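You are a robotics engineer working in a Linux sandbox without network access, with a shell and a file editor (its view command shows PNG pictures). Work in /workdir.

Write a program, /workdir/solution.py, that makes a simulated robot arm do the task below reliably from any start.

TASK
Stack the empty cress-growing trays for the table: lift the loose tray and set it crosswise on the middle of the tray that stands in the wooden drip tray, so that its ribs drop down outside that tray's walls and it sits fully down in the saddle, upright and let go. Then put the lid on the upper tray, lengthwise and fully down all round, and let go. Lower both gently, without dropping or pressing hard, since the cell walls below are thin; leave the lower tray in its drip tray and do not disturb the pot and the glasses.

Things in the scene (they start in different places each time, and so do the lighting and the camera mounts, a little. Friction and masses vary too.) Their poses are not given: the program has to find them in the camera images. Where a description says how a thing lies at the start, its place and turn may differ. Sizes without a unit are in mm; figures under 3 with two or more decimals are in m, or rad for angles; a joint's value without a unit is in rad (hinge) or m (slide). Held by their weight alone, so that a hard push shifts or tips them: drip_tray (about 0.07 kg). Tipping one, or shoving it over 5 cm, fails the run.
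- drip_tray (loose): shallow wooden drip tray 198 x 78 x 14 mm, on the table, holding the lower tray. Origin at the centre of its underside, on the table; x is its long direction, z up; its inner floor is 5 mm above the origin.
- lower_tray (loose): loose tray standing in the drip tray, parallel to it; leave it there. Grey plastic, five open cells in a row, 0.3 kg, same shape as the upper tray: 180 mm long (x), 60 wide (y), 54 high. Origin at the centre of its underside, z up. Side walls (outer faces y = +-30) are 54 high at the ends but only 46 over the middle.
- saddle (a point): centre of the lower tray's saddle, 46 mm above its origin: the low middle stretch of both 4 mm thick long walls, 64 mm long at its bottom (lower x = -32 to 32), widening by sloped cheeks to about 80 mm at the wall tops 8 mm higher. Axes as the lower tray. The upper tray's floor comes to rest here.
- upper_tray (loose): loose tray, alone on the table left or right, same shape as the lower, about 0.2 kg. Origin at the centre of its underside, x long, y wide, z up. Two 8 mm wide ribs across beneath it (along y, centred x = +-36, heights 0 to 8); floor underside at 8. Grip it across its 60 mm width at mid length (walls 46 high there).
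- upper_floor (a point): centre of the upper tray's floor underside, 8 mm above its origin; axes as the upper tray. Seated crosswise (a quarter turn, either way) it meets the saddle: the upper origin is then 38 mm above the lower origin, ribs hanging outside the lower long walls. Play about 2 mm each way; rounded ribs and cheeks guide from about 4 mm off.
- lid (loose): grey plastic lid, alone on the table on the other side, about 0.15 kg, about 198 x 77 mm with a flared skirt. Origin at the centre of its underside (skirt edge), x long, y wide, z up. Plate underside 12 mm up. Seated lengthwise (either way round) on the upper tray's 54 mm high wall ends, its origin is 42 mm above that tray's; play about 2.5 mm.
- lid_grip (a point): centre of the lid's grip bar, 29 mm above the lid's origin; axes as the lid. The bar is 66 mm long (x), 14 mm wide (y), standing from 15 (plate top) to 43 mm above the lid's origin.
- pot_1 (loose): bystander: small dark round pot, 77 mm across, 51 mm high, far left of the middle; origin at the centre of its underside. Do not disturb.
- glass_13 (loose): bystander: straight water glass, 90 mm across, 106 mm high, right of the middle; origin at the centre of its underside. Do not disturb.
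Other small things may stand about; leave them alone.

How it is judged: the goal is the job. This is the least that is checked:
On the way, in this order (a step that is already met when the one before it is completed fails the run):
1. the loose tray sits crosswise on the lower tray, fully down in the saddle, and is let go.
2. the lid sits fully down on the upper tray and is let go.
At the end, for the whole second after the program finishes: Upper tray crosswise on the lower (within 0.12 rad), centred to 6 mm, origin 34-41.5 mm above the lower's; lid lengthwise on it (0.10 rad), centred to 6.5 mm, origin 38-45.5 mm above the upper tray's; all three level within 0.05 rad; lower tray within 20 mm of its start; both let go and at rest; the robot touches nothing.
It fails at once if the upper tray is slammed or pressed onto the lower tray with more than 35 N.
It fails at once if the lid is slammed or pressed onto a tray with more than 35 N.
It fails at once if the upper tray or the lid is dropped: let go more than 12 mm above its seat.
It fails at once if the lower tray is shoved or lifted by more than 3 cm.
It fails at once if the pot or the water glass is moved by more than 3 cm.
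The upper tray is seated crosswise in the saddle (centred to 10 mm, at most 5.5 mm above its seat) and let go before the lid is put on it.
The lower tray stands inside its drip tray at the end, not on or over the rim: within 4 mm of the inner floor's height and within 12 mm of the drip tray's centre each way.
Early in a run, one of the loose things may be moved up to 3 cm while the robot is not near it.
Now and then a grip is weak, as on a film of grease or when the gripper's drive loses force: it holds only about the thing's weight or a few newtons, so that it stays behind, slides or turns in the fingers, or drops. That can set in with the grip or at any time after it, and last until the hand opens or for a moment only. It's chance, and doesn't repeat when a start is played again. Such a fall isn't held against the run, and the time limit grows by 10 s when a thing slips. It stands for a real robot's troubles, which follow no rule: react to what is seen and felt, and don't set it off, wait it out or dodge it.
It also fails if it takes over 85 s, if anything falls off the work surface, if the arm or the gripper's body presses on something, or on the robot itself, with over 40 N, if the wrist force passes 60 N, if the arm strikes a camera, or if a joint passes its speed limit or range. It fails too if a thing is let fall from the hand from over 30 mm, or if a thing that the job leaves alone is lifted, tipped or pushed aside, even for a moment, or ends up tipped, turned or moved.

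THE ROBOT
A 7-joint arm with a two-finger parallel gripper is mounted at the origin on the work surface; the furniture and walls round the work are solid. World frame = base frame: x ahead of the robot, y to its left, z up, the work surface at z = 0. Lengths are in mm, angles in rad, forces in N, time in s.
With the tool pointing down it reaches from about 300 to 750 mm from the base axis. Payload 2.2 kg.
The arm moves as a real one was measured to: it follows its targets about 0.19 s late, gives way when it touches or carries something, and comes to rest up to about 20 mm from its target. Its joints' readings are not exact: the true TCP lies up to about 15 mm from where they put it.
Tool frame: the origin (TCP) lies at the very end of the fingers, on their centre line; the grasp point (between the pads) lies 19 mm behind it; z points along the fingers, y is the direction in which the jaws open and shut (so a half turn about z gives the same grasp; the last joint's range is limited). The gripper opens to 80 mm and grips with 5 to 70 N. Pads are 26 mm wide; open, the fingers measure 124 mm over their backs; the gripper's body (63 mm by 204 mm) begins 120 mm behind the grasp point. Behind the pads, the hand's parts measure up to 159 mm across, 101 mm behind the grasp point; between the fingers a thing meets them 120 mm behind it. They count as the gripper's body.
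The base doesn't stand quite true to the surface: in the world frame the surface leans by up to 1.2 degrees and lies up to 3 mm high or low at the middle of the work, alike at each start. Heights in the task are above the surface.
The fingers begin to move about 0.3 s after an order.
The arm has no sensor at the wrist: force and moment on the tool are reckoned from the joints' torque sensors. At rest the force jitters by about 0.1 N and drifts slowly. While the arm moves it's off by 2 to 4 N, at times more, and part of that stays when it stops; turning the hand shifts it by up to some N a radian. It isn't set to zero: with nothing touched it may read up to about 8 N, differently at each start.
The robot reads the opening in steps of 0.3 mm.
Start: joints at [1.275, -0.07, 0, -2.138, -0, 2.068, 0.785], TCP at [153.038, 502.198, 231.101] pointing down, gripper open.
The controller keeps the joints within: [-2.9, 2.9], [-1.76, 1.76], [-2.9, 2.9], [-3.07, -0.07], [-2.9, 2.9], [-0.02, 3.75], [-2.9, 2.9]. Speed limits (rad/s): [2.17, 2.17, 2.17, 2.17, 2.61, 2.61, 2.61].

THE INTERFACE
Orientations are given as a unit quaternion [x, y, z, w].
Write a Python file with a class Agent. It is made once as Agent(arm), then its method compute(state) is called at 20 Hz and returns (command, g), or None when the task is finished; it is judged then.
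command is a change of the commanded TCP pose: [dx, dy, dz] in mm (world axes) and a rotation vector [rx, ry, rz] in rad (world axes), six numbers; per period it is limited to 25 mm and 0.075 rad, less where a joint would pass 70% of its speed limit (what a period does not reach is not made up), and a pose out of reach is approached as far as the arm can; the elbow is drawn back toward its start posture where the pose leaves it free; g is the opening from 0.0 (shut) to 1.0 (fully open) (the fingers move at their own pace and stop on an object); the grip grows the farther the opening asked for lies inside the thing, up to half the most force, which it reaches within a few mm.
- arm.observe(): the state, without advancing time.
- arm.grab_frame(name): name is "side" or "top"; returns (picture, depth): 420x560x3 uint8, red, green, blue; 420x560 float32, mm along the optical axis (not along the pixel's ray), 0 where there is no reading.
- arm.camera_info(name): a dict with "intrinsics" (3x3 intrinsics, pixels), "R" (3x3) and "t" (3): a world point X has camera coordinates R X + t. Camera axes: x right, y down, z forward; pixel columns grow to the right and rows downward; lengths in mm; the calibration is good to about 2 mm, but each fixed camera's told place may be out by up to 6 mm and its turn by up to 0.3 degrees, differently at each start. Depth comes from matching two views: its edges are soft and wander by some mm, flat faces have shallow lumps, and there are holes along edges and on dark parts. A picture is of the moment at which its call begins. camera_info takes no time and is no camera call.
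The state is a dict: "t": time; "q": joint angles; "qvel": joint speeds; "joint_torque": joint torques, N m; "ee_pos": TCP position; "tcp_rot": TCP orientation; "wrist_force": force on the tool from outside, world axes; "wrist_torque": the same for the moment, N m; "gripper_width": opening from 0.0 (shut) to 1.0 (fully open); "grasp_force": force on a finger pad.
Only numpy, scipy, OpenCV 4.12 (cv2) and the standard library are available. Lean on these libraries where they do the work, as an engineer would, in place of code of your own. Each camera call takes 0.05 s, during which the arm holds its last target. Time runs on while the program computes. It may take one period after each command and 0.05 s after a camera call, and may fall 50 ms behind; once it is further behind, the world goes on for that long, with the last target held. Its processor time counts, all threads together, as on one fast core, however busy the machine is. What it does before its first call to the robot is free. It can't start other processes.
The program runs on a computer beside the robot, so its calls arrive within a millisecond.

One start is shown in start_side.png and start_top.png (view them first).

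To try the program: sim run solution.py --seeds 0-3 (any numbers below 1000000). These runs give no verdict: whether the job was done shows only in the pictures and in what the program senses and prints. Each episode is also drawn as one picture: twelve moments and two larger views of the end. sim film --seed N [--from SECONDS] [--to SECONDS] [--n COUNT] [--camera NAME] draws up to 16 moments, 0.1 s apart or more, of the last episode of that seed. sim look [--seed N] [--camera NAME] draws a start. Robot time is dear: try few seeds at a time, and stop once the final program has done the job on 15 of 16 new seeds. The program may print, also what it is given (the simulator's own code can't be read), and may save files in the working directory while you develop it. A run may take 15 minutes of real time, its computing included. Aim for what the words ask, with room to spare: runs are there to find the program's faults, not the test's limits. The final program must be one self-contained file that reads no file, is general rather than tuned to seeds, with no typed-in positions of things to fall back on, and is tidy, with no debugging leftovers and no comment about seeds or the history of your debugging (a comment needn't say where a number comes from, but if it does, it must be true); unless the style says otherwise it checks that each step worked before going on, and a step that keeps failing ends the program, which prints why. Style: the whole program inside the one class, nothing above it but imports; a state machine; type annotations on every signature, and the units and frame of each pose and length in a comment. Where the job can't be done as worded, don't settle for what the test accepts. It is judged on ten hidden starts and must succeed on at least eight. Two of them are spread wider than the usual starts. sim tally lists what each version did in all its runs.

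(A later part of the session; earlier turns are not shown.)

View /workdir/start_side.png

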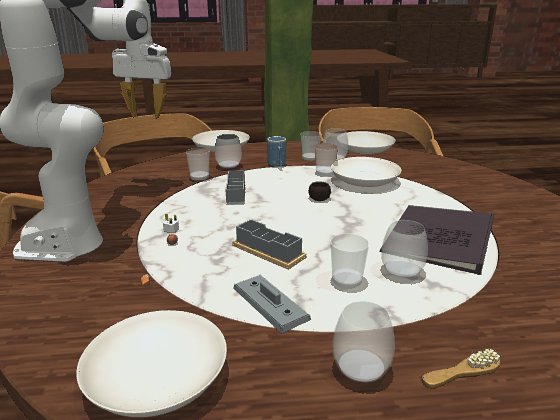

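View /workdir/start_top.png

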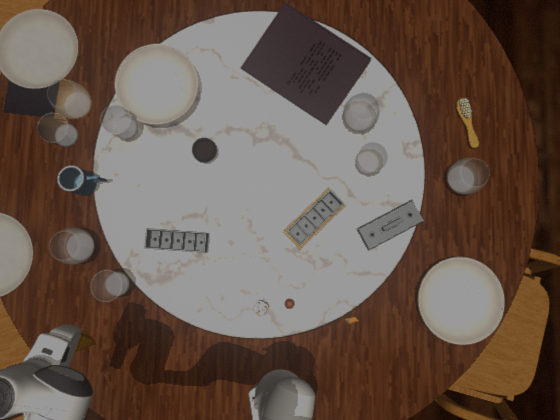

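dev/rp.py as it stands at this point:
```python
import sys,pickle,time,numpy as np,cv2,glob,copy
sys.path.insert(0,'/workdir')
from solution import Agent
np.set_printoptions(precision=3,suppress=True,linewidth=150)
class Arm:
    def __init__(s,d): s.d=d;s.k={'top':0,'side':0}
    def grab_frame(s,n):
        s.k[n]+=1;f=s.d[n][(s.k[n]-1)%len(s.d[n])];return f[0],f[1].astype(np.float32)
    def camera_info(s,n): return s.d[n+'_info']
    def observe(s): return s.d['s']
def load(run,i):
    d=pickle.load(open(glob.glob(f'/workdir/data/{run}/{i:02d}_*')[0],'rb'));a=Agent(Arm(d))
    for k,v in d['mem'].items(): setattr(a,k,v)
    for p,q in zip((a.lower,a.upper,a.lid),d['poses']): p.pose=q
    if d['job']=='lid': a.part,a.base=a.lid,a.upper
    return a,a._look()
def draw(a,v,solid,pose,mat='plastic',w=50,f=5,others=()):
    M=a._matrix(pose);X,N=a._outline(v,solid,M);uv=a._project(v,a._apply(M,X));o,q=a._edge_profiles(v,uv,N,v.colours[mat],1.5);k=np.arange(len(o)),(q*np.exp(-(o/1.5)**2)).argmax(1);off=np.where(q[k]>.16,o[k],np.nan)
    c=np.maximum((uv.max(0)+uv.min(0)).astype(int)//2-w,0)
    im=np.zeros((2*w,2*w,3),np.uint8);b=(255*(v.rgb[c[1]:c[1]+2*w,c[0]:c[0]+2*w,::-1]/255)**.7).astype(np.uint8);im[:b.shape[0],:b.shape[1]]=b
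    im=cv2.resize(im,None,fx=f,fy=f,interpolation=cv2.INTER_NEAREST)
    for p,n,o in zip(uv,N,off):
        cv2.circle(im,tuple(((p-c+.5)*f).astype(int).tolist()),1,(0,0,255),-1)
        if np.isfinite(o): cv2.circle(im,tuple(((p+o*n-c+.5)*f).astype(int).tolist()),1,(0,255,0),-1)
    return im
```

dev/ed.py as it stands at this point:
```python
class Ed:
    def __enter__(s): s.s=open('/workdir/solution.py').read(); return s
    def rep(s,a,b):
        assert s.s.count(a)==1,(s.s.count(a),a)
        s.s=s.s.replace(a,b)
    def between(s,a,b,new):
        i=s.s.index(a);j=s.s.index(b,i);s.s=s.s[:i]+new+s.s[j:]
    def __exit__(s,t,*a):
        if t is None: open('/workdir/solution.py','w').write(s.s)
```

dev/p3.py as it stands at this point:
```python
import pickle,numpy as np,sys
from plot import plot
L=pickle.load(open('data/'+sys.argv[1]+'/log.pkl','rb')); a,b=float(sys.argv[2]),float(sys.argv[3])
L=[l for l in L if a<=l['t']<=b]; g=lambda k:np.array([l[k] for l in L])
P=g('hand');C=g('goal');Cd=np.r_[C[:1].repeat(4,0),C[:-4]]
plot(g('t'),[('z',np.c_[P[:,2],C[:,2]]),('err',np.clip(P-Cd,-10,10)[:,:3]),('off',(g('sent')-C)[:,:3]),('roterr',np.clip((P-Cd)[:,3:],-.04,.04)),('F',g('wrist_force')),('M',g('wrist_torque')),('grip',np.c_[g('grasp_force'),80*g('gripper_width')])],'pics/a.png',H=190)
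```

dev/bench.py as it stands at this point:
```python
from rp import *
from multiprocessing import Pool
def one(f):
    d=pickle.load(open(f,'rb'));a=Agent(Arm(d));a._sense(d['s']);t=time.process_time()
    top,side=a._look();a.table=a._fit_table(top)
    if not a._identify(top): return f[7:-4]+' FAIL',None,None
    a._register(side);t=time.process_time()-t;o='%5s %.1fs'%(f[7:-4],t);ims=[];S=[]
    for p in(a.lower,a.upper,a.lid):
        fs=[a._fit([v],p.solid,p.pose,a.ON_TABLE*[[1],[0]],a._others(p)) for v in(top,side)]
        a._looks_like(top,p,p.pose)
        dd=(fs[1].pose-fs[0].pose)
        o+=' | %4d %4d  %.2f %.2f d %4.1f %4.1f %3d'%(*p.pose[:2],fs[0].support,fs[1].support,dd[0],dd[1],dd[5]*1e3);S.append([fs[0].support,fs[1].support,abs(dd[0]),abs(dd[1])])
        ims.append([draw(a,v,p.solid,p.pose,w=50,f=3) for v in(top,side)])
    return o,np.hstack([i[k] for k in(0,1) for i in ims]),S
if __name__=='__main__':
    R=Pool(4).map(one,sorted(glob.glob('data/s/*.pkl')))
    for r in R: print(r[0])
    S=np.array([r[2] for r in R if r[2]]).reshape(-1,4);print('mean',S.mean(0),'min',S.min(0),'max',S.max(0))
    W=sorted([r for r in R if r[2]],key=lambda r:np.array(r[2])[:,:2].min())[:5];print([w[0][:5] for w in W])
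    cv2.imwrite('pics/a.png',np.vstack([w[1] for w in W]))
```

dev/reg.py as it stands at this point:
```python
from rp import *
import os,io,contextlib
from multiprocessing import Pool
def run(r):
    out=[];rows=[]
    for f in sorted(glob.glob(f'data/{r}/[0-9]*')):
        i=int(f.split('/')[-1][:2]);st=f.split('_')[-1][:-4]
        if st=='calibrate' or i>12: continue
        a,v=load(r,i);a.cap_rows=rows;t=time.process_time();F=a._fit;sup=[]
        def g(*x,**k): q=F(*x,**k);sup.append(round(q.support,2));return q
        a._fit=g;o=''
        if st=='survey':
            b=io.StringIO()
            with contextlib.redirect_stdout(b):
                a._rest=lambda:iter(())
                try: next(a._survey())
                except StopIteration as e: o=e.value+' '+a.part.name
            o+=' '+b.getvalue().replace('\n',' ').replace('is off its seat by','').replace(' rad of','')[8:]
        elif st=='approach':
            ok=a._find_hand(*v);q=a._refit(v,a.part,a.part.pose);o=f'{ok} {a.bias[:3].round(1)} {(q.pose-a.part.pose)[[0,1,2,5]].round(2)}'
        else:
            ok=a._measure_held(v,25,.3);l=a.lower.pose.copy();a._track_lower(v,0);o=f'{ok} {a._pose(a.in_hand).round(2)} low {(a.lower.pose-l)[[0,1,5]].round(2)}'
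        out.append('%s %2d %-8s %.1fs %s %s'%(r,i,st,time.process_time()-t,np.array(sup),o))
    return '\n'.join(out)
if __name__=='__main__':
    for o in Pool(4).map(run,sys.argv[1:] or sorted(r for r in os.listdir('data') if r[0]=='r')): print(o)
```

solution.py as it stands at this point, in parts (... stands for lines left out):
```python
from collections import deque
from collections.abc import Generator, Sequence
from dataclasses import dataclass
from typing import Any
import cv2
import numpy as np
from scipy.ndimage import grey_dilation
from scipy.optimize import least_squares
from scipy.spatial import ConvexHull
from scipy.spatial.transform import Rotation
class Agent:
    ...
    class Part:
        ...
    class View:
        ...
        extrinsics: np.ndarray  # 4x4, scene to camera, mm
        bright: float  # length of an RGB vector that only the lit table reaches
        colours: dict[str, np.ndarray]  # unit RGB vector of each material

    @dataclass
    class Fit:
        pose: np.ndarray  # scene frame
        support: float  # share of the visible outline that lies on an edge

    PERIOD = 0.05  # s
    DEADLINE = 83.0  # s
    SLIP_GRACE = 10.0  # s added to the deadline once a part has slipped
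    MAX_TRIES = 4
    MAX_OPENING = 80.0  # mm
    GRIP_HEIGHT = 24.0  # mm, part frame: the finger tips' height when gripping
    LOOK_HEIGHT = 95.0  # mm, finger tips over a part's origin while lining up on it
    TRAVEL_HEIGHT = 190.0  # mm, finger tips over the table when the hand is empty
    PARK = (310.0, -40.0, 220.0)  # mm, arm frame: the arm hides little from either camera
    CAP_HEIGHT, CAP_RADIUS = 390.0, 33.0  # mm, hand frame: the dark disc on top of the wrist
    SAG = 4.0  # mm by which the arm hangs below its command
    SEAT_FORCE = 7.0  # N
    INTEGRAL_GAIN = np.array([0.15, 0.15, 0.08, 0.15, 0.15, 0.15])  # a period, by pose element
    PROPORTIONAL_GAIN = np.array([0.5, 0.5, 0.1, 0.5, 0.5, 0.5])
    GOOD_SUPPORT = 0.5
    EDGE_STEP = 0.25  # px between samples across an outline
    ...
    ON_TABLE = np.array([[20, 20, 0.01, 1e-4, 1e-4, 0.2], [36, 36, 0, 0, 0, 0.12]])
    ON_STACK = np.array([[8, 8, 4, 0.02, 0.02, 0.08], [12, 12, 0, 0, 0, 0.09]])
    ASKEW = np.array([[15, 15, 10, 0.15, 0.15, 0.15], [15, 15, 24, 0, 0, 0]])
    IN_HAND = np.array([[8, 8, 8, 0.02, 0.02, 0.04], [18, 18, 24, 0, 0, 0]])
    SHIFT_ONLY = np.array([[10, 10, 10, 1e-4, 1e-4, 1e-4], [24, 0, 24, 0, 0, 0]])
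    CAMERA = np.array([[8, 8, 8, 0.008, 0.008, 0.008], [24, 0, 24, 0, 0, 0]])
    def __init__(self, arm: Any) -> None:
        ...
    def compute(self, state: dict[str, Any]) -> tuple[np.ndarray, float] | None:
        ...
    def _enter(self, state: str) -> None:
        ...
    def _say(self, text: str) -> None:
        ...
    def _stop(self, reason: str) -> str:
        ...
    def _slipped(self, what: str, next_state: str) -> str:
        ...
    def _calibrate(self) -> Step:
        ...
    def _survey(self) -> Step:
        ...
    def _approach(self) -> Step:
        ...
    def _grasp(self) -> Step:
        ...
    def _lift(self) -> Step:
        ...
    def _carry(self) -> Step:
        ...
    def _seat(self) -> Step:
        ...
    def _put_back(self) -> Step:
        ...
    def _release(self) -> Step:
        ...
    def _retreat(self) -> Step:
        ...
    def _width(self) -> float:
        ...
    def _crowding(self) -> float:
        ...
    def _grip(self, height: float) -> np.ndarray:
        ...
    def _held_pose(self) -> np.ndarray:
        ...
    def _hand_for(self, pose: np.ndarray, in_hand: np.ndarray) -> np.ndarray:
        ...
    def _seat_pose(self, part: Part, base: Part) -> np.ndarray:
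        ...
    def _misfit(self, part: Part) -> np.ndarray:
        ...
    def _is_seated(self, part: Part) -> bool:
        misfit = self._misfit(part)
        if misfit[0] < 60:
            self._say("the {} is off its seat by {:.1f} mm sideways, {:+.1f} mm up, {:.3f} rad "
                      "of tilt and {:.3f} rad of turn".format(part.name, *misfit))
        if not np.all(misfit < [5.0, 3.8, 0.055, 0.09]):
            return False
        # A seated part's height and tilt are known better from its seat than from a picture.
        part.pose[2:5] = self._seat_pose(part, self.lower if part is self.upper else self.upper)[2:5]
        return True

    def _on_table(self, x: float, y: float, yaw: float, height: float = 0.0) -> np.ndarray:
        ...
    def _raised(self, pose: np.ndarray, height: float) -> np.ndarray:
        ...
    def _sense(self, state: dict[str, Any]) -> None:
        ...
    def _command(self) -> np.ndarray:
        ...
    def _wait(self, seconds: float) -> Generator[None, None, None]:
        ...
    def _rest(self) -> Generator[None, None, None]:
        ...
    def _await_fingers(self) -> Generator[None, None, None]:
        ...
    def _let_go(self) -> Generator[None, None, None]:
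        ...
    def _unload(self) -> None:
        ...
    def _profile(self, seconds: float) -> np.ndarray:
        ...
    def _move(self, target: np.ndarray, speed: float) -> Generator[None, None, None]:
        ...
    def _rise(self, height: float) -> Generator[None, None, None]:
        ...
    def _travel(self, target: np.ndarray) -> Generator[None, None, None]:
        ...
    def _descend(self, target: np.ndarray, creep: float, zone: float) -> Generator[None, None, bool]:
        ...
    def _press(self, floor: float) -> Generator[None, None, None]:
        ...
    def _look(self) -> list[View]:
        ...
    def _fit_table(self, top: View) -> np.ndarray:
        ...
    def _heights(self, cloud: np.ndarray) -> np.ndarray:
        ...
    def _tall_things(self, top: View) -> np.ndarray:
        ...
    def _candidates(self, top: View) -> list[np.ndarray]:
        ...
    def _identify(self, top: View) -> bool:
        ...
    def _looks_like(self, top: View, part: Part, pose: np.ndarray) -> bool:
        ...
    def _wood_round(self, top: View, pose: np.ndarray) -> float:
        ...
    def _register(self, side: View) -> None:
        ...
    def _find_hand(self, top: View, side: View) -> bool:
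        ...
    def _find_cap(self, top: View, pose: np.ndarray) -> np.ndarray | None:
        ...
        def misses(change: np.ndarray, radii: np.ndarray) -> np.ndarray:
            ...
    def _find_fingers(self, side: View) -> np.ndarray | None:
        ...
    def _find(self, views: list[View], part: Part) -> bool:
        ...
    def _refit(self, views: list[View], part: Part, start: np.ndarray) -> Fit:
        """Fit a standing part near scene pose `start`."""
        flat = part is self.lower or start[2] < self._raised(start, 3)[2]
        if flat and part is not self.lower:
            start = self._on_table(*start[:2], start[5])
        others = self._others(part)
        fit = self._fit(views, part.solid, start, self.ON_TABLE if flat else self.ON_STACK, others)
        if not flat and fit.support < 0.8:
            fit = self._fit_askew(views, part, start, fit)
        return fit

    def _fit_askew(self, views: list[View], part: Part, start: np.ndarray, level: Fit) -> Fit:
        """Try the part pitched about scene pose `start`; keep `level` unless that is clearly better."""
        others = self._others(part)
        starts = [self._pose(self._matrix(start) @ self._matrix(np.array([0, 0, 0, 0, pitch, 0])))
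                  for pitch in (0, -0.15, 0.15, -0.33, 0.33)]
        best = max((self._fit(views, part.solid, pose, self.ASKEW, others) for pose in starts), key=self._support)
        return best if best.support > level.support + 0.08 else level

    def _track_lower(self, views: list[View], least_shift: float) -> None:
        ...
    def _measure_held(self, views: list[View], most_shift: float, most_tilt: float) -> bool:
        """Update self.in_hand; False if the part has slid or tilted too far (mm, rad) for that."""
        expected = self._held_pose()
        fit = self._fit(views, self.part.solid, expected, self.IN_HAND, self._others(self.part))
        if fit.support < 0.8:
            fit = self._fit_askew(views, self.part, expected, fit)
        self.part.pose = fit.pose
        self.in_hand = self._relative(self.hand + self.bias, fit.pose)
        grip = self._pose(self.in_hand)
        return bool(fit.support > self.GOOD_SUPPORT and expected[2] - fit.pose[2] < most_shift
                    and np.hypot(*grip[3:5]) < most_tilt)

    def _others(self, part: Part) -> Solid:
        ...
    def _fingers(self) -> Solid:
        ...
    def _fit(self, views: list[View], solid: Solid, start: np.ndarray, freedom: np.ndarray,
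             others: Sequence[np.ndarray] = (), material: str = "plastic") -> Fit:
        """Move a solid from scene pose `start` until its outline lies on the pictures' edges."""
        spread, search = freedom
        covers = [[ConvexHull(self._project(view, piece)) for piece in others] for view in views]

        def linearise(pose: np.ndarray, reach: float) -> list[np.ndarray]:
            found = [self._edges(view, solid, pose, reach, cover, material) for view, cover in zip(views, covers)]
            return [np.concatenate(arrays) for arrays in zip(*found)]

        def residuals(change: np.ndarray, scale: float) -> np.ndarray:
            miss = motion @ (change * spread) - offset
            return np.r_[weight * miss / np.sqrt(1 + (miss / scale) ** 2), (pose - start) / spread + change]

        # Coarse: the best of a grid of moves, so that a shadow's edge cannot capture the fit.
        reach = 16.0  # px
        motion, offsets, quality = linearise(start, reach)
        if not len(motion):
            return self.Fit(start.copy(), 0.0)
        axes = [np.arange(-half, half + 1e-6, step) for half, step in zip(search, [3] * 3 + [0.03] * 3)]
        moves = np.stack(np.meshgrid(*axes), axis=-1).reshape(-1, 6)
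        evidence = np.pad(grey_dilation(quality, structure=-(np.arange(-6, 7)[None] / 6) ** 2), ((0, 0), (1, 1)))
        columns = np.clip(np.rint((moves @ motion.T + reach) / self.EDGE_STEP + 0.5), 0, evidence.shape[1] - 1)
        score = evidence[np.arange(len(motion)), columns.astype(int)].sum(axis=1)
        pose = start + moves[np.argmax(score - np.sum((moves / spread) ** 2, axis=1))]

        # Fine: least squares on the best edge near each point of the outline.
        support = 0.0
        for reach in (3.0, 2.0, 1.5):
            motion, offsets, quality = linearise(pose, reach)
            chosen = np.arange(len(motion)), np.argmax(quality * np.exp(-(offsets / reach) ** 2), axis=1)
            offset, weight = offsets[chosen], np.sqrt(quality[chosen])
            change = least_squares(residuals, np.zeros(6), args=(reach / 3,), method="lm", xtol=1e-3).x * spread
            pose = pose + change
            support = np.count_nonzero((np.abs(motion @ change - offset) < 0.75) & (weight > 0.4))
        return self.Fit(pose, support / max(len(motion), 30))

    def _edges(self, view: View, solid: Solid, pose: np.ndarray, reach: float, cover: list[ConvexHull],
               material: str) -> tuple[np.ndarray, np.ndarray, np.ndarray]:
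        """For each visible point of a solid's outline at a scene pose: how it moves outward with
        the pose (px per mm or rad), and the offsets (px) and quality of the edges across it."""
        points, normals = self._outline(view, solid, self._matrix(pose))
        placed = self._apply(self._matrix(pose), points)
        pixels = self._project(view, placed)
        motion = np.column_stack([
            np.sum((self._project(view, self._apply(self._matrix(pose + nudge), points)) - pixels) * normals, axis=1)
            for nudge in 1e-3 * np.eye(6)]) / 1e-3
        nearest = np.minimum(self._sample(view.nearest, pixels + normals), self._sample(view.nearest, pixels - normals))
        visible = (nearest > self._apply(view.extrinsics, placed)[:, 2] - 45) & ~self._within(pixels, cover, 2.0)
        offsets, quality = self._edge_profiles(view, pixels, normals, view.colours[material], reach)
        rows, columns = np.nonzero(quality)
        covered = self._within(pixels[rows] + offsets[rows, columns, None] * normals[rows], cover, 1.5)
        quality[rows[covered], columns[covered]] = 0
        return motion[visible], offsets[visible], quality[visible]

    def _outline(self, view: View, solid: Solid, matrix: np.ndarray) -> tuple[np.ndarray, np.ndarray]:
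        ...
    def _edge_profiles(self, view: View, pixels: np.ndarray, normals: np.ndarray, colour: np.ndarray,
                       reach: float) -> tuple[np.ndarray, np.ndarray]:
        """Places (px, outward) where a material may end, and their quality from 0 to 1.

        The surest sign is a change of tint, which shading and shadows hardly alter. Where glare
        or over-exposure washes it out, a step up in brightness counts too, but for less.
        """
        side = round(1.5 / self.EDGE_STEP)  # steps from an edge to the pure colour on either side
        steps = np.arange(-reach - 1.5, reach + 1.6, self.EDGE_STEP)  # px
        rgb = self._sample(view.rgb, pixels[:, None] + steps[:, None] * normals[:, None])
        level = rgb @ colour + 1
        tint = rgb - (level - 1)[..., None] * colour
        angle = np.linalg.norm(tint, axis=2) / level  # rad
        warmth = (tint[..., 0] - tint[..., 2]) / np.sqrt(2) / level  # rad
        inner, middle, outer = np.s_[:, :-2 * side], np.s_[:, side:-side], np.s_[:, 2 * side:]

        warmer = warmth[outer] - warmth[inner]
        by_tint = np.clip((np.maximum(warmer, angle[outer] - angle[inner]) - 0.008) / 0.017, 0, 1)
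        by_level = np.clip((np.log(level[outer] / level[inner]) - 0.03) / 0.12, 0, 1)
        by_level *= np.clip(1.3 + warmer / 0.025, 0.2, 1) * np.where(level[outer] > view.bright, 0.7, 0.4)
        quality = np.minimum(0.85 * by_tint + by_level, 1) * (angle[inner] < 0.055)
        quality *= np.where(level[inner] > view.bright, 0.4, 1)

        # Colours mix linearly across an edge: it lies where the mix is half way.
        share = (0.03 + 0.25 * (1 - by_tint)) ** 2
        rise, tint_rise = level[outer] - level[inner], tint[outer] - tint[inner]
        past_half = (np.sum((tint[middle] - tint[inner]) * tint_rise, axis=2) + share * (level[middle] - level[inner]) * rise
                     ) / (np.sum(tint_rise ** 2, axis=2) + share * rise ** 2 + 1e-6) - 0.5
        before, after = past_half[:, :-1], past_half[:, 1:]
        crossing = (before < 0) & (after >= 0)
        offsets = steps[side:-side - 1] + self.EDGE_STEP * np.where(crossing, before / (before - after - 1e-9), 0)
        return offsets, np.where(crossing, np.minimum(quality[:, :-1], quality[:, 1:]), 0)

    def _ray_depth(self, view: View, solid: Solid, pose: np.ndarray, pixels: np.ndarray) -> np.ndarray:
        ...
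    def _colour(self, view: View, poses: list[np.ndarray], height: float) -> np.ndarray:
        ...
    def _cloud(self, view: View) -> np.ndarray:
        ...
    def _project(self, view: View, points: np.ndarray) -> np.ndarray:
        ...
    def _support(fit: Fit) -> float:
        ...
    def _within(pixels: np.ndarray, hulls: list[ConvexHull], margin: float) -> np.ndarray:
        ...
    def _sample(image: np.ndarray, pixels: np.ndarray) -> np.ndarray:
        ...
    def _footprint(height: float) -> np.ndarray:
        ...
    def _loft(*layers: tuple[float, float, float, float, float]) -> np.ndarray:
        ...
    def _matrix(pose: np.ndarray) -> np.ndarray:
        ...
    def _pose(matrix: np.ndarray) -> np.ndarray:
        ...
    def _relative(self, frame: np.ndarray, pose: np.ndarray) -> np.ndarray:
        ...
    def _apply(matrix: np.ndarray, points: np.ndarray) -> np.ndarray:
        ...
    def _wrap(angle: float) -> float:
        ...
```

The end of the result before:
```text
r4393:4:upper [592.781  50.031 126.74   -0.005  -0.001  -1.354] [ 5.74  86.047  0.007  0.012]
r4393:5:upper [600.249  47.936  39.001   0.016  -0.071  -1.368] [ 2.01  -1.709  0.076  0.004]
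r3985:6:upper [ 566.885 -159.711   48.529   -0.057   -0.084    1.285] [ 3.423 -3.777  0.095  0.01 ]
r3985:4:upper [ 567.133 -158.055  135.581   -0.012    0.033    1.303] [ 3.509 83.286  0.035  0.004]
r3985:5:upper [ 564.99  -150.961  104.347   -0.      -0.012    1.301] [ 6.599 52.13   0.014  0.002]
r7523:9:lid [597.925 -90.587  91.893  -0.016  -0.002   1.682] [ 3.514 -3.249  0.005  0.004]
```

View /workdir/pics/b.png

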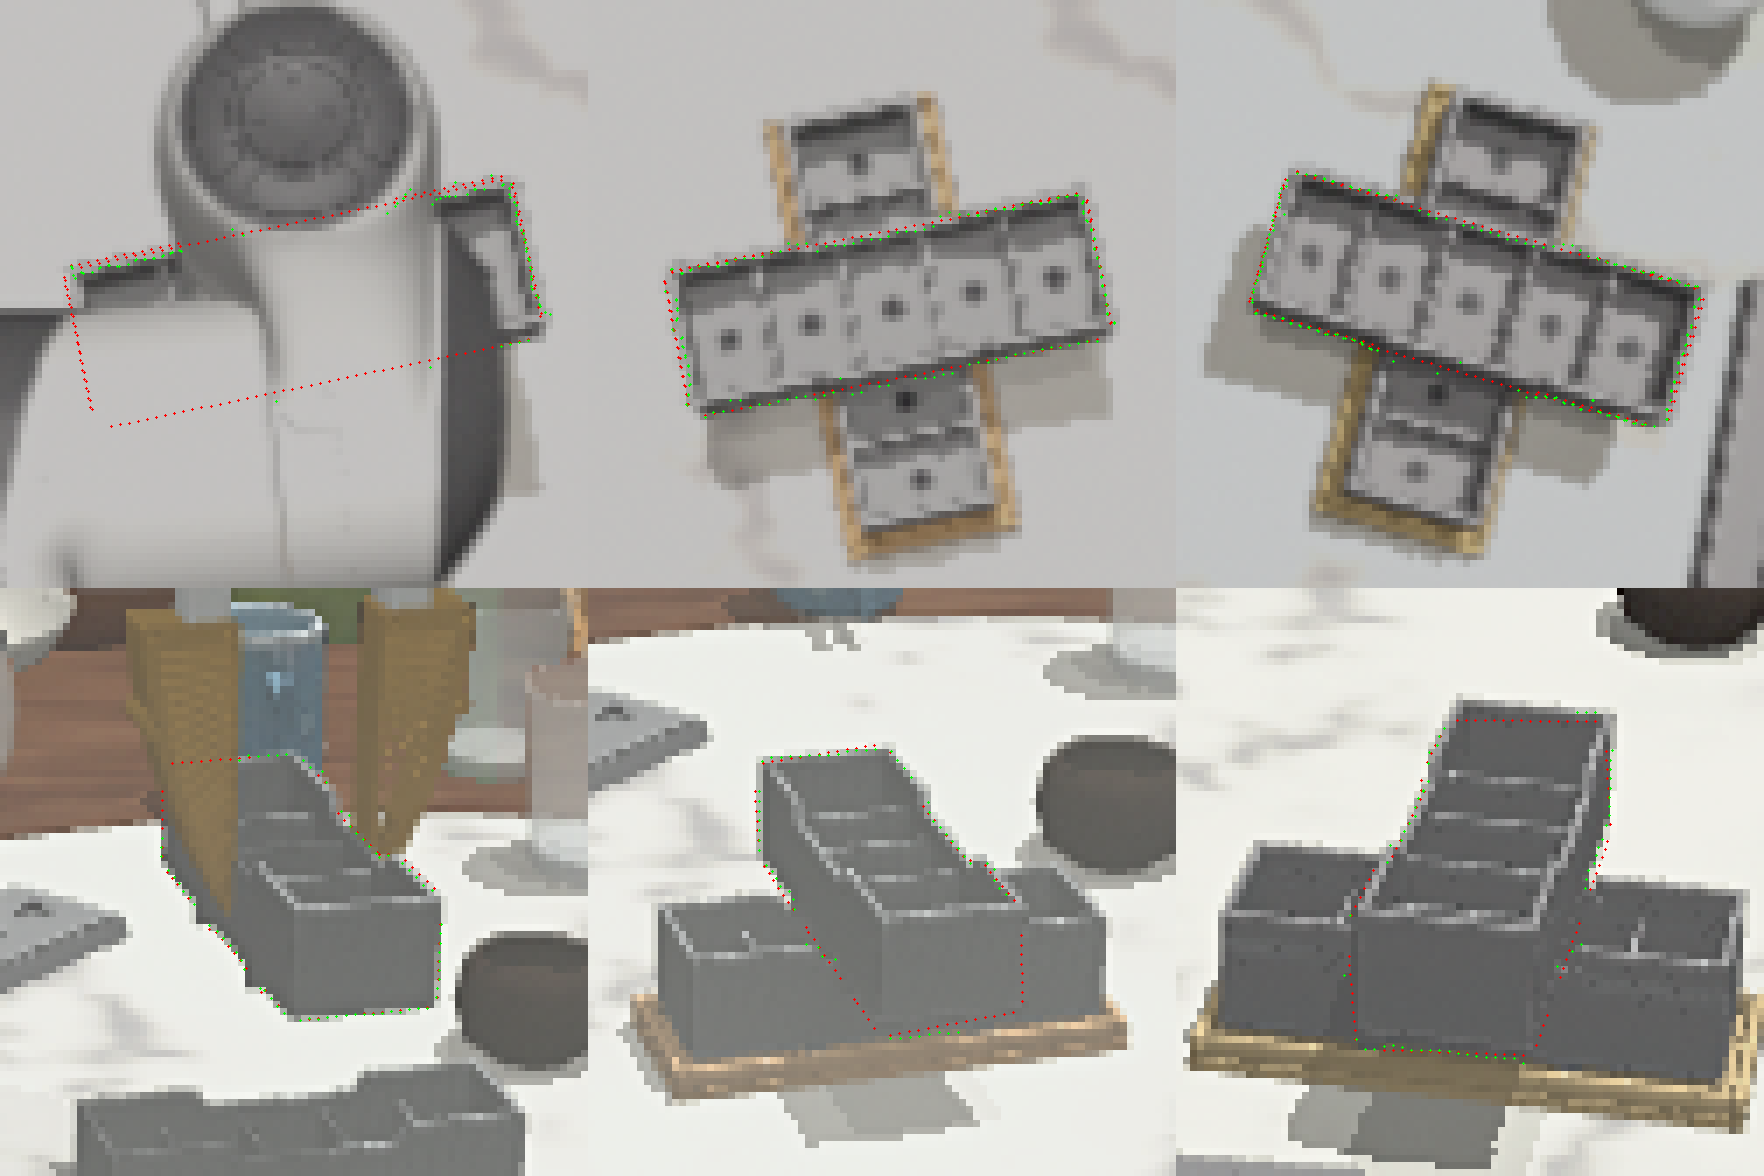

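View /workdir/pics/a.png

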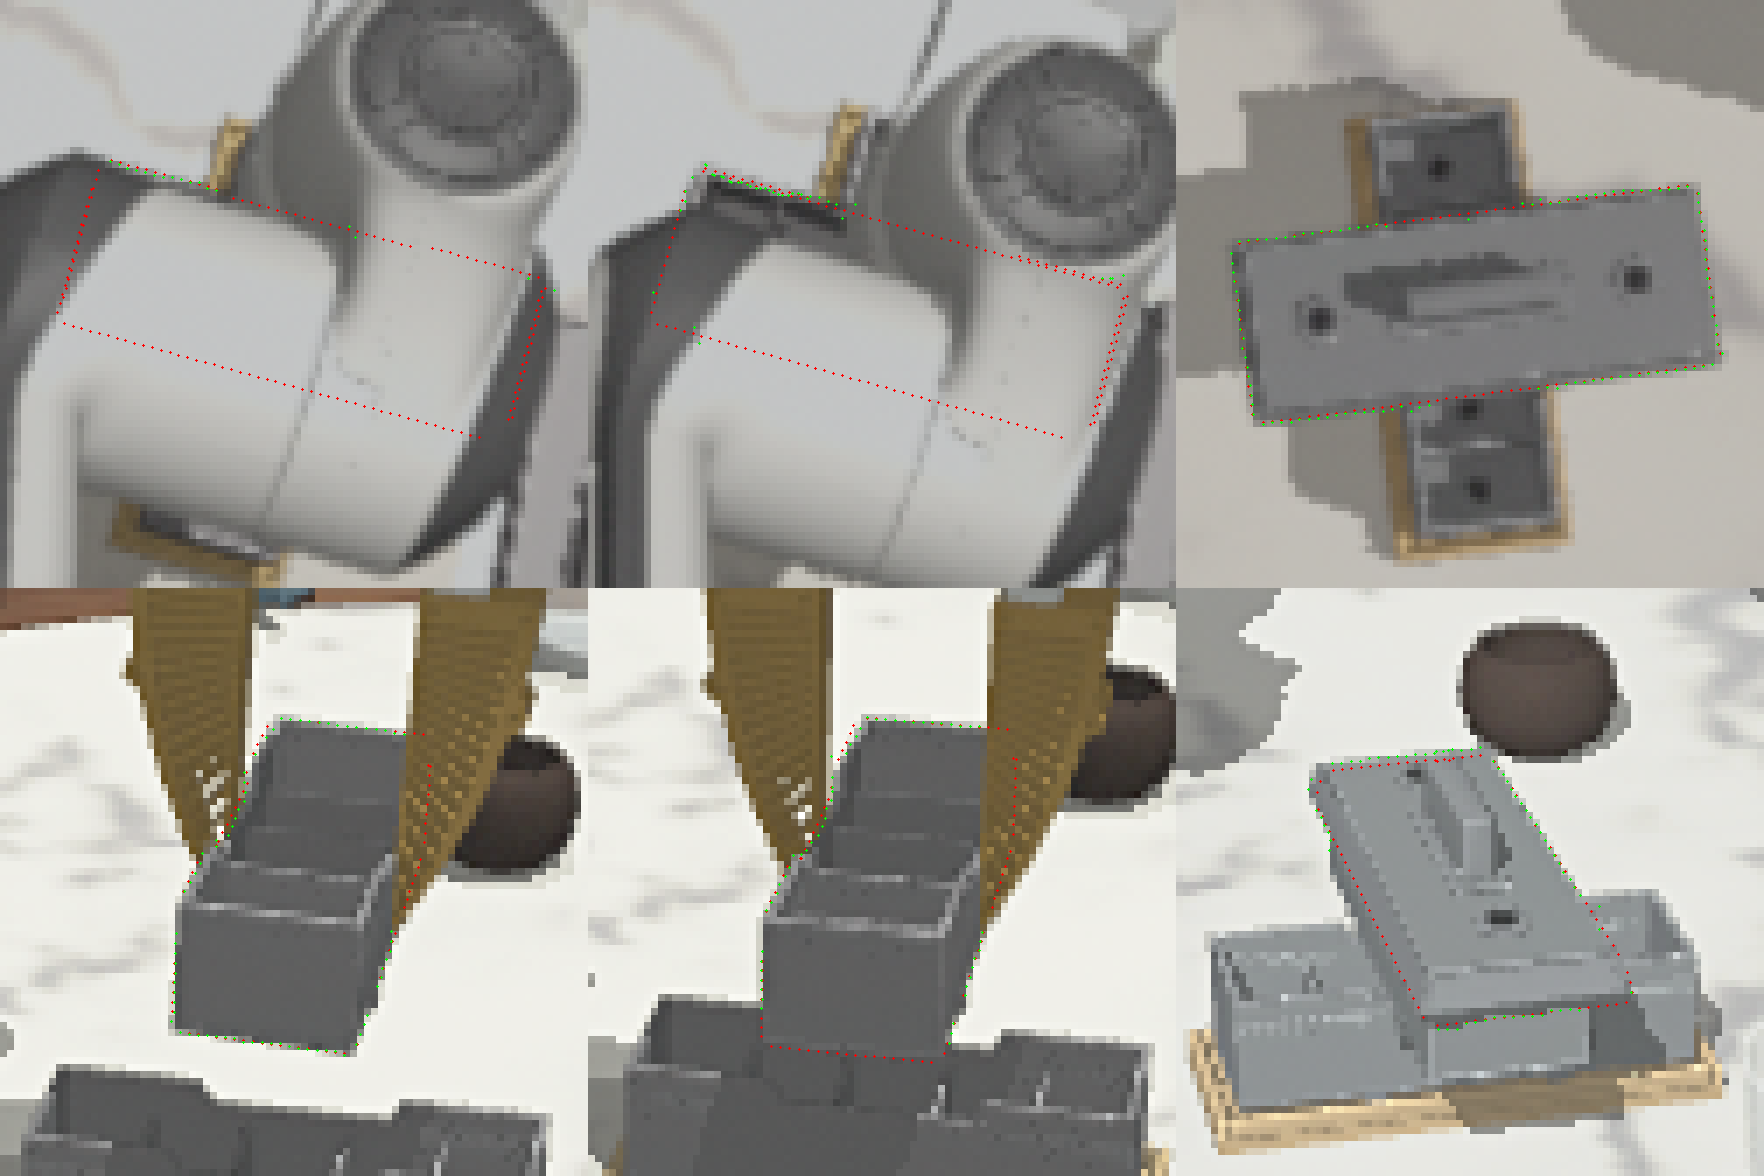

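```bash
cd /workdir; cat > dev/dots.py <<'E'
from rp import *
from multiprocessing import Pool
def dots(a,top,pose,xs,z):
    g=np.log(top.rgb.sum(2)+10);D=cv2.GaussianBlur(g,(0,0),2.0)-cv2.GaussianBlur(g,(0,0),.9);o=[]
    P=a._apply(a._matrix(pose),np.array([[x,0,z] for x in xs],float));uv=a._project(top,P)
    for c,p in zip(uv,P):
        G=np.stack(np.meshgrid(*[np.arange(-2.5,2.51,.1)]*2),-1)
        v=cv2.remap(D,(c+G).astype(np.float32),None,cv2.INTER_CUBIC);w=np.maximum(v-.6*v.max(),0);d=(G*w[...,None]).sum((0,1))/w.sum()
        o.append(np.array([-d[1],-d[0]])*2.95)
    return np.median(o,0)
def one(f):
    d=pickle.load(open(f,'rb'));a=Agent(Arm(d));a._sense(d['s'])
    top,side=a._look();a.table=a._fit_table(top)
    if not a._identify(top): print(f,'FAIL');return None
    return f[7:-4],np.r_[dots(a,top,a.lower.pose,(-69,-34.5,0,34.5,69),12),dots(a,top,a.upper.pose,(-69,-34.5,0,34.5,69),12),dots(a,top,a.lid.pose,(-62,62),17)],[a._fit([top],p.solid,p.pose,a.ON_TABLE*[[1],[0]]).support for p in(a.lower,a.upper,a.lid)]
if __name__=='__main__':
    R=[r for r in Pool(4).map(one,sorted(glob.glob('data/s/*.pkl'))) if r]
    E=np.array([r[1] for r in R]);S=np.array([r[2] for r in R])
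    for r in R:
        if abs(r[1]).max()>1.4: print(r[0],r[1].round(1),np.round(r[2],2))
    print('mean',E.mean(0),'rms',np.sqrt((E**2).mean(0)),'sup',S.mean(0),S.min(0))
E
OMP_NUM_THREADS=1 python3 dev/dots.py; cp solution.py dev/v1.py; cd dev; python3 - <<'E'
from ed import Ed
with Ed() as e:
    e.between("        # Colours mix linearly across","        return offsets, np.where(crossing","""        # Tints mix linearly across an edge: it lies where the mix is half way. A lit rim can be
        # nearly as bright as the table, so against a bright table the level is raised to a power,
        # which finds the top of the rise; that lies a little outside a plain edge.
        tint_rise = tint[outer] - tint[inner]
        tint_size = np.sum(tint_rise ** 2, axis=2) + 1e-6
        tint_mix = np.sum((tint[middle] - tint[inner]) * tint_rise, axis=2) / tint_size
        power = np.where(level[outer] > view.bright, 5, 1)
        low, mid = ((level[place] / level[outer]) ** power for place in (inner, middle))
        level_mix = (mid - low) / np.where(np.abs(1 - low) > 1e-3, 1 - low, 1e-3)
        level_size = ((0.02 + 0.25 * (1 - by_tint)) * (level[outer] - level[inner])) ** 2
        share = level_size / (level_size + tint_size)
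        past_half = share * level_mix + (1 - share) * tint_mix - 0.5
        before, after = past_half[:, :-1], past_half[:, 1:]
        crossing = (before < 0) & (after >= 0)
        offsets = steps[side:-side - 1] + self.EDGE_STEP * np.where(crossing, before / (before - after - 1e-9), 0)
        offsets -= (0.3 * share * (power > 1) * np.clip(1 - low, 0, 1))[:, :-1]
""")
E
cd ..;OMP_NUM_THREADS=1 python3 dev/dots.py;  OMP_NUM_THREADS=1 python3 dev/bench.py | tail -2
```

```text
1895 [-0.3  0.8  0.5 -1.9 -0.2  0.1] [0.93 0.75 1.  ]
2036 [ 0.6  1.   2.4  0.6 -0.2  0.2] [0.83 0.85 0.95]
3347 [ 0.9 -0.5 -0.  -1.9  0.3 -0.2] [1.   0.92 1.  ]
4156 [ 1.6 -0.2 -0.2  0.5 -0.6  0.3] [1.   0.69 0.89]
4393 [-0.4 -0.2  1.5  0.5 -0.3  1.4] [0.91 0.88 0.71]
560 [-1.   0.6  1.7 -0.2  0.   0.2] [0.96 0.83 1.  ]
6436 [-0.2  0.5 -1.7 -0.3 -0.4 -0.2] [0.91 0.8  0.92]
7861 [ 0.2 -0.4  2.  -0.5 -0.3  0.1] [1.   0.89 0.85]
8148 [-0.2  0.3  1.5 -0.4  0.3  0. ] [1.   0.71 0.97]
mean [0.251 0.036 0.434 0.106 0.093 0.157] rms [0.669 0.47  0.961 0.758 0.326 0.468] sup [0.978 0.895 0.958] [0.831 0.694 0.688]
2036 [ 0.6  1.   1.7  0.9 -0.3  0.7] [0.84 0.79 0.94]
3347 [ 0.9 -0.5 -0.1 -1.8  0.3 -0.2] [1.   0.92 1.  ]
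4156 [ 1.6 -0.2 -0.5  0.7 -0.5  0.2] [1.   0.93 0.89]
7861 [ 0.2 -0.4  1.6  0.2 -0.3  0.9] [1.   0.93 0.78]
mean [0.229 0.051 0.264 0.138 0.131 0.213] rms [0.599 0.47  0.672 0.649 0.419 0.522] sup [0.99  0.946 0.945] [0.843 0.776 0.711]
mean [0.96  0.956 0.4   0.634] min [0.711 0.756 0.003 0.01 ] max [1.    1.    3.947 6.006]
['  590', ' 4393', ' 8148', ' 1895', ' 7861']
```

```bash
cd /workdir/dev; python3 - <<'E'
from ed import Ed
with Ed() as e:
    e.rep("        support: float  # share of the visible outline that lies on an edge\n","        support: float  # share of the visible outline that lies on an edge\n        doubt: float  # mm, sideways standard error of the pose if each edge is good to 1 px\n")
    e.rep("self.Fit(start.copy(), 0.0)","self.Fit(start.copy(), 0.0, np.inf)")
    e.between("        support = 0.0\n","    def _edges(","""        for reach in (3.0, 2.0, 1.5):
            motion, offsets, quality = linearise(pose, reach)
            chosen = np.arange(len(motion)), np.argmax(quality * np.exp(-(offsets / reach) ** 2), axis=1)
            offset, weight = offsets[chosen], np.sqrt(quality[chosen])
            result = least_squares(residuals, np.zeros(6), args=(reach / 3,), method="lm", xtol=1e-3)
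            pose = pose + result.x * spread
        matched = (np.abs(motion @ (result.x * spread) - offset) < 0.75) & (weight > 0.4)
        covariance = np.linalg.inv(result.jac.T @ result.jac) * np.outer(spread, spread)
        return self.Fit(pose, np.count_nonzero(matched) / max(len(motion), 30),
                        float(np.sqrt(np.linalg.eigvalsh(covariance[:2, :2])[-1])))

""")
    e.rep("if not flat and fit.support < 0.8:","if not flat and fit.support < 0.65:")
    e.rep("        if fit.support < 0.8:\n            fit = self._fit_askew(views, self.part","        if fit.support < 0.65:\n            fit = self._fit_askew(views, self.part")
    e.rep("level.support + 0.08","level.support + 0.15")
    e.rep("[5.0, 3.8, 0.055, 0.09]","[5.5, 4.0, 0.07, 0.09]")
E
cd ..; sed -i 's/sup.append(round(q.support,2))/sup.append((round(q.support,2),round(q.doubt,1)))/; s/np.array(sup),o/" ".join("%.2f:%.1f"%x for x in sup),o/; s/i>12/i>18/' dev/reg.py;  OMP_NUM_THREADS=1 python3 dev/reg.py > /tmp/reg.txt; grep carry /tmp/reg.txt; grep ' seat ' /tmp/reg.txt; grep -e sideways /tmp/reg.txt | cut -c1-200;python3 dev/p3.py r350 34 43
```

View /workdir/pics/a.png

```text
r1400  4 carry    0.3s 1.00:1.5 0.98:0.9 True [ -0.93   5.91 -32.23   0.01   0.01   0.  ] low [ 0.43  0.11 -0.  ]
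r1400  8 carry    0.2s 0.95:1.0 0.99:0.9 True [  6.89  -1.98 -19.05   0.     0.     0.01] low [0.36 0.26 0.  ]
r2036  4 carry    0.3s 0.82:1.0 0.95:1.0 True [-10.74   4.01 -19.87  -0.     0.01  -0.  ] low [0.75 3.18 0.  ]
r2036  8 carry    0.3s 0.92:1.6 0.93:1.0 True [  7.59   1.75 -22.05  -0.    -0.01  -0.  ] low [ 0.18  2.98 -0.01]
r3004  4 carry    0.2s 1.00:0.9 0.97:1.0 True [  0.9    2.83 -21.16   0.     0.     0.01] low [ 0.01  0.31 -0.  ]
r3004  8 carry    0.2s 0.97:1.3 0.97:1.1 True [  8.88   1.1  -22.08   0.01  -0.     0.01] low [ 0.16  0.37 -0.  ]
r350  4 carry    0.2s 0.93:0.9 0.97:1.1 True [  7.53  -0.57 -21.25   0.    -0.01   0.01] low [-0.1   1.69 -0.01]
r350  8 carry    0.2s 0.99:0.9 0.96:1.4 True [ -3.06   5.67 -19.81   0.01  -0.01  -3.14] low [-0.11  1.82 -0.01]
r3985  4 carry    0.3s 0.97:6.7 0.96:0.7 True [  0.84  -5.47 -19.1   -0.    -0.01   0.01] low [-0.1   1.23 -0.01]
r3985  9 carry    0.3s 0.86:1.3 0.97:0.7 True [  2.27   0.25 -17.89   0.01  -0.01  -0.01] low [-0.02  1.33 -0.02]
r3985 13 carry    0.3s 0.87:2.4 0.97:0.7 True [  1.93   0.18 -18.47   0.01  -0.03  -0.01] low [-0.07  1.35 -0.02]
r3985 17 carry    0.3s 0.85:1.1 0.97:0.8 True [ -2.88   1.21 -17.27   0.02   0.    -3.13] low [-0.05  1.24 -0.02]
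r4393  4 carry    0.2s 0.92:0.9 0.96:1.0 True [ -1.22  -2.92 -21.42  -0.01   0.01  -0.  ] low [-0.08  0.46 -0.  ]
r4393  8 carry    0.2s 0.85:1.1 0.96:1.0 True [ -0.04  -1.21 -31.65  -0.01  -0.     0.  ] low [-0.18  0.44 -0.  ]
r4393 12 carry    0.3s 0.89:1.1 0.96:1.0 True [ -0.33  -0.65 -20.5   -0.     0.     0.  ] low [-0.24  0.37 -0.  ]
r4393 16 carry    0.3s 0.94:1.0 0.95:1.0 True [ -0.39  -0.76 -23.07  -0.    -0.    -0.  ] low [-0.23  0.44 -0.  ]
r5352  6 carry    0.3s 0.99:0.9 0.98:0.7 True [  3.84  -4.98 -21.9   -0.01   0.     0.  ] low [-0.01  0.61 -0.  ]
r5352 10 carry    0.2s 1.00:0.6 0.96:1.1 True [ -3.6    3.29 -21.16   0.    -0.     3.14] low [0.17 0.41 0.  ]
r5441  4 carry    0.3s 0.97:1.0 0.90:1.0 True [  4.83  -0.07 -22.3    0.    -0.01   0.  ] low [0.87 1.   0.  ]
r5441  8 carry    0.2s 0.98:1.1 0.93:1.3 True [  0.3    2.68 -20.36   0.01  -0.02  -3.14] low [0.63 0.87 0.  ]
r6436  7 carry    0.3s 0.88:0.9 0.97:0.9 True [  7.48   1.19 -24.25   0.    -0.02   0.  ] low [ 0.25  0.16 -0.  ]
r6436 11 carry    0.2s 1.00:2.0 0.99:1.0 True [ -2.18   2.6  -22.25   0.     0.02  -0.  ] low [ 0.25  0.11 -0.  ]
r7523  4 carry    0.3s 0.91:2.7 0.98:0.7 True [ -1.01   3.92 -22.19   0.     0.01  -0.01] low [-0.07 -0.27  0.  ]
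r7523  8 carry    0.2s 0.99:1.4 0.93:0.8 True [  8.87  -4.36 -21.56  -0.    -0.01  -0.  ] low [ 0.12 -0.18  0.  ]
r8295  4 carry    0.2s 0.95:0.8 0.98:0.9 True [ -2.05   3.43 -21.6   -0.01  -0.    -0.  ] low [ 0.56  0.38 -0.  ]
r8295  8 carry    0.2s 0.96:1.0 0.97:1.1 True [ 12.65  -2.75 -24.13   0.    -0.01   0.01] low [ 0.6  -0.02 -0.  ]
r9407  4 carry    0.3s 0.98:1.2 0.97:0.7 True [  1.7   -6.29 -21.29   0.01  -0.02  -0.  ] low [-0.21 -0.01 -0.01]
r9407  8 carry    0.2s 0.93:2.0 0.99:0.8 True [ -2.15  -6.62 -19.7    0.     0.02  -0.02] low [-0.23 -0.11 -0.01]
r3985  5 seat     0.3s 0.98:4.2 0.97:0.8 True [  1.9   -4.84 -20.32  -0.    -0.     0.01] low [-0.18  0.93 -0.01]
r1400  5 survey   0.9s 0.86:6.4 0.86:6.4 0.99:0.4 1.00:0.6 0.99:0.8 approach lid  the upper tray  1.5 mm sideways, -0.7 mm up, 0.008 tilt and 0.000 turn 
r1400  9 survey   0.6s 0.85:7.3 0.86:7.2 0.99:0.4 1.00:0.7 done lid  the lid  2.0 mm sideways, +0.4 mm up, 0.002 tilt and 0.003 turn  45.4 s  finished: tray and lid are seated 
r2036  5 survey   1.1s 0.84:6.7 0.83:6.8 0.91:0.5 0.96:0.6 0.89:0.9 approach lid  the upper tray  2.0 mm sideways, +0.1 mm up, 0.001 tilt and 0.006 turn 
r2036  9 survey   0.5s 0.84:7.3 0.83:7.1 0.90:0.5 1.00:0.7 done lid  the lid  1.5 mm sideways, +1.1 mm up, 0.007 tilt and 0.007 turn  44.7 s  finished: tray and lid are seated 
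r3004  5 survey   0.9s 0.87:6.1 0.86:6.2 0.98:0.6 0.98:0.7 1.00:0.8 approach lid  the upper tray  0.5 mm sideways, -0.1 mm up, 0.013 tilt and 0.012 turn 
r3004  9 survey   0.6s 0.85:7.3 0.85:7.1 0.98:0.6 1.00:1.3 done lid  the lid  0.8 mm sideways, -0.0 mm up, 0.002 tilt and 0.011 turn  47.7 s  finished: tray and lid are seated 
r350  5 survey   0.8s 0.86:6.3 0.88:6.3 0.99:0.6 0.96:0.4 0.99:0.8 approach lid  the upper tray  1.8 mm sideways, +0.7 mm up, 0.004 tilt and 0.008 turn 
r3985  6 survey   0.7s 0.87:6.2 0.88:6.0 0.98:0.5 0.97:0.5 0.98:0.6 approach lid  the upper tray  2.1 mm sideways, +1.4 mm up, 0.007 tilt and 0.013 turn 
r3985 10 survey   0.9s 0.89:6.1 0.89:6.1 0.98:0.5 0.97:0.5 0.98:0.7 approach lid  the upper tray  2.7 mm sideways, +1.3 mm up, 0.007 tilt and 0.003 turn 
r3985 14 survey   0.9s 0.88:6.1 0.88:6.1 0.98:0.5 0.97:0.5 0.98:0.7 approach lid  the upper tray  2.5 mm sideways, +1.5 mm up, 0.008 tilt and 0.006 turn 
r4393  5 survey   0.8s 0.82:6.1 0.83:6.1 0.97:0.6 0.82:0.8 0.93:1.0 approach lid  the upper tray  1.8 mm sideways, -0.2 mm up, 0.009 tilt and 0.001 turn 
r4393  9 survey   0.9s 0.82:6.0 0.84:6.0 0.97:0.6 0.82:0.8 0.96:1.0 approach lid  the upper tray  1.6 mm sideways, +0.0 mm up, 0.008 tilt and 0.000 turn 
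r4393 13 survey   0.9s 0.82:6.0 0.85:6.0 0.97:0.6 0.80:0.8 0.95:1.0 approach lid  the upper tray  1.6 mm sideways, -0.2 mm up, 0.007 tilt and 0.000 turn 
r4393 17 survey   0.9s 0.85:5.9 0.85:6.0 0.97:0.6 0.82:0.8 0.92:1.0 approach lid  the upper tray  2.4 mm sideways, +0.1 mm up, 0.008 tilt and 0.001 turn 
r5352  7 survey   0.7s 0.82:5.6 0.82:5.6 0.98:0.5 0.89:0.6 0.83:0.9 approach lid  the upper tray  3.1 mm sideways, +0.5 mm up, 0.007 tilt and 0.018 turn 
r5352 11 survey   0.7s 0.79:6.8 0.79:6.8 0.98:0.5 0.91:0.7 done lid  the lid  1.3 mm sideways, +0.0 mm up, 0.006 tilt and 0.012 turn  54.0 s  finished: tray and lid are seated 
r5441  5 survey   0.9s 0.85:6.3 0.85:6.3 0.99:0.6 0.97:0.5 0.84:0.7 approach lid  the upper tray  0.8 mm sideways, +0.5 mm up, 0.004 tilt and 0.006 turn 
r5441  9 survey   0.6s 0.87:7.2 0.87:7.2 0.99:0.6 0.98:0.6 done lid  the lid  0.9 mm sideways, +0.6 mm up, 0.003 tilt and 0.009 turn  44.7 s  finished: tray and lid are seated 
r6436  8 survey   0.8s 0.68:7.0 0.70:7.1 0.99:0.5 0.93:0.5 0.99:0.9 approach lid  the upper tray  0.8 mm sideways, -0.4 mm up, 0.011 tilt and 0.002 turn 
r6436 12 survey   0.7s 0.72:7.5 0.72:7.5 0.99:0.5 0.99:0.6 done lid  the lid  1.3 mm sideways, +0.1 mm up, 0.003 tilt and 0.001 turn  60.1 s  finished: tray and lid are seated 
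r7523  5 survey   0.8s 0.89:6.2 0.88:6.2 0.97:0.5 0.97:0.7 0.98:0.7 approach lid  the upper tray  1.9 mm sideways, +0.1 mm up, 0.009 tilt and 0.009 turn 
r7523  9 survey   0.8s 0.85:7.1 0.86:7.1 0.97:0.5 1.00:0.8 done lid  the lid  3.5 mm sideways, -3.3 mm up, 0.004 tilt and 0.005 turn  44.2 s  finished: tray and lid are seated 
r8295  5 survey   0.9s 0.78:6.6 0.77:6.6 0.98:0.5 0.90:0.7 0.98:0.9 approach lid  the upper tray  3.3 mm sideways, -0.2 mm up, 0.012 tilt and 0.001 turn 
r8295  9 survey   0.7s 0.73:7.6 0.76:7.5 0.98:0.5 1.00:0.7 done lid  the lid  2.4 mm sideways, -0.4 mm up, 0.008 tilt and 0.000 turn  43.0 s  finished: tray and lid are seated 
r9407  5 survey   0.9s 0.86:6.1 0.87:6.1 1.00:0.4 0.96:0.4 1.00:0.6 approach lid  the upper tray  1.6 mm sideways, +0.5 mm up, 0.012 tilt and 0.003 turn 
r9407  9 survey   0.7s 0.84:6.8 0.83:6.7 0.99:0.4 1.00:0.6 done lid  the lid  1.5 mm sideways, +0.2 mm up, 0.007 tilt and 0.023 turn  45.6 s  finished: tray and lid are seated
```

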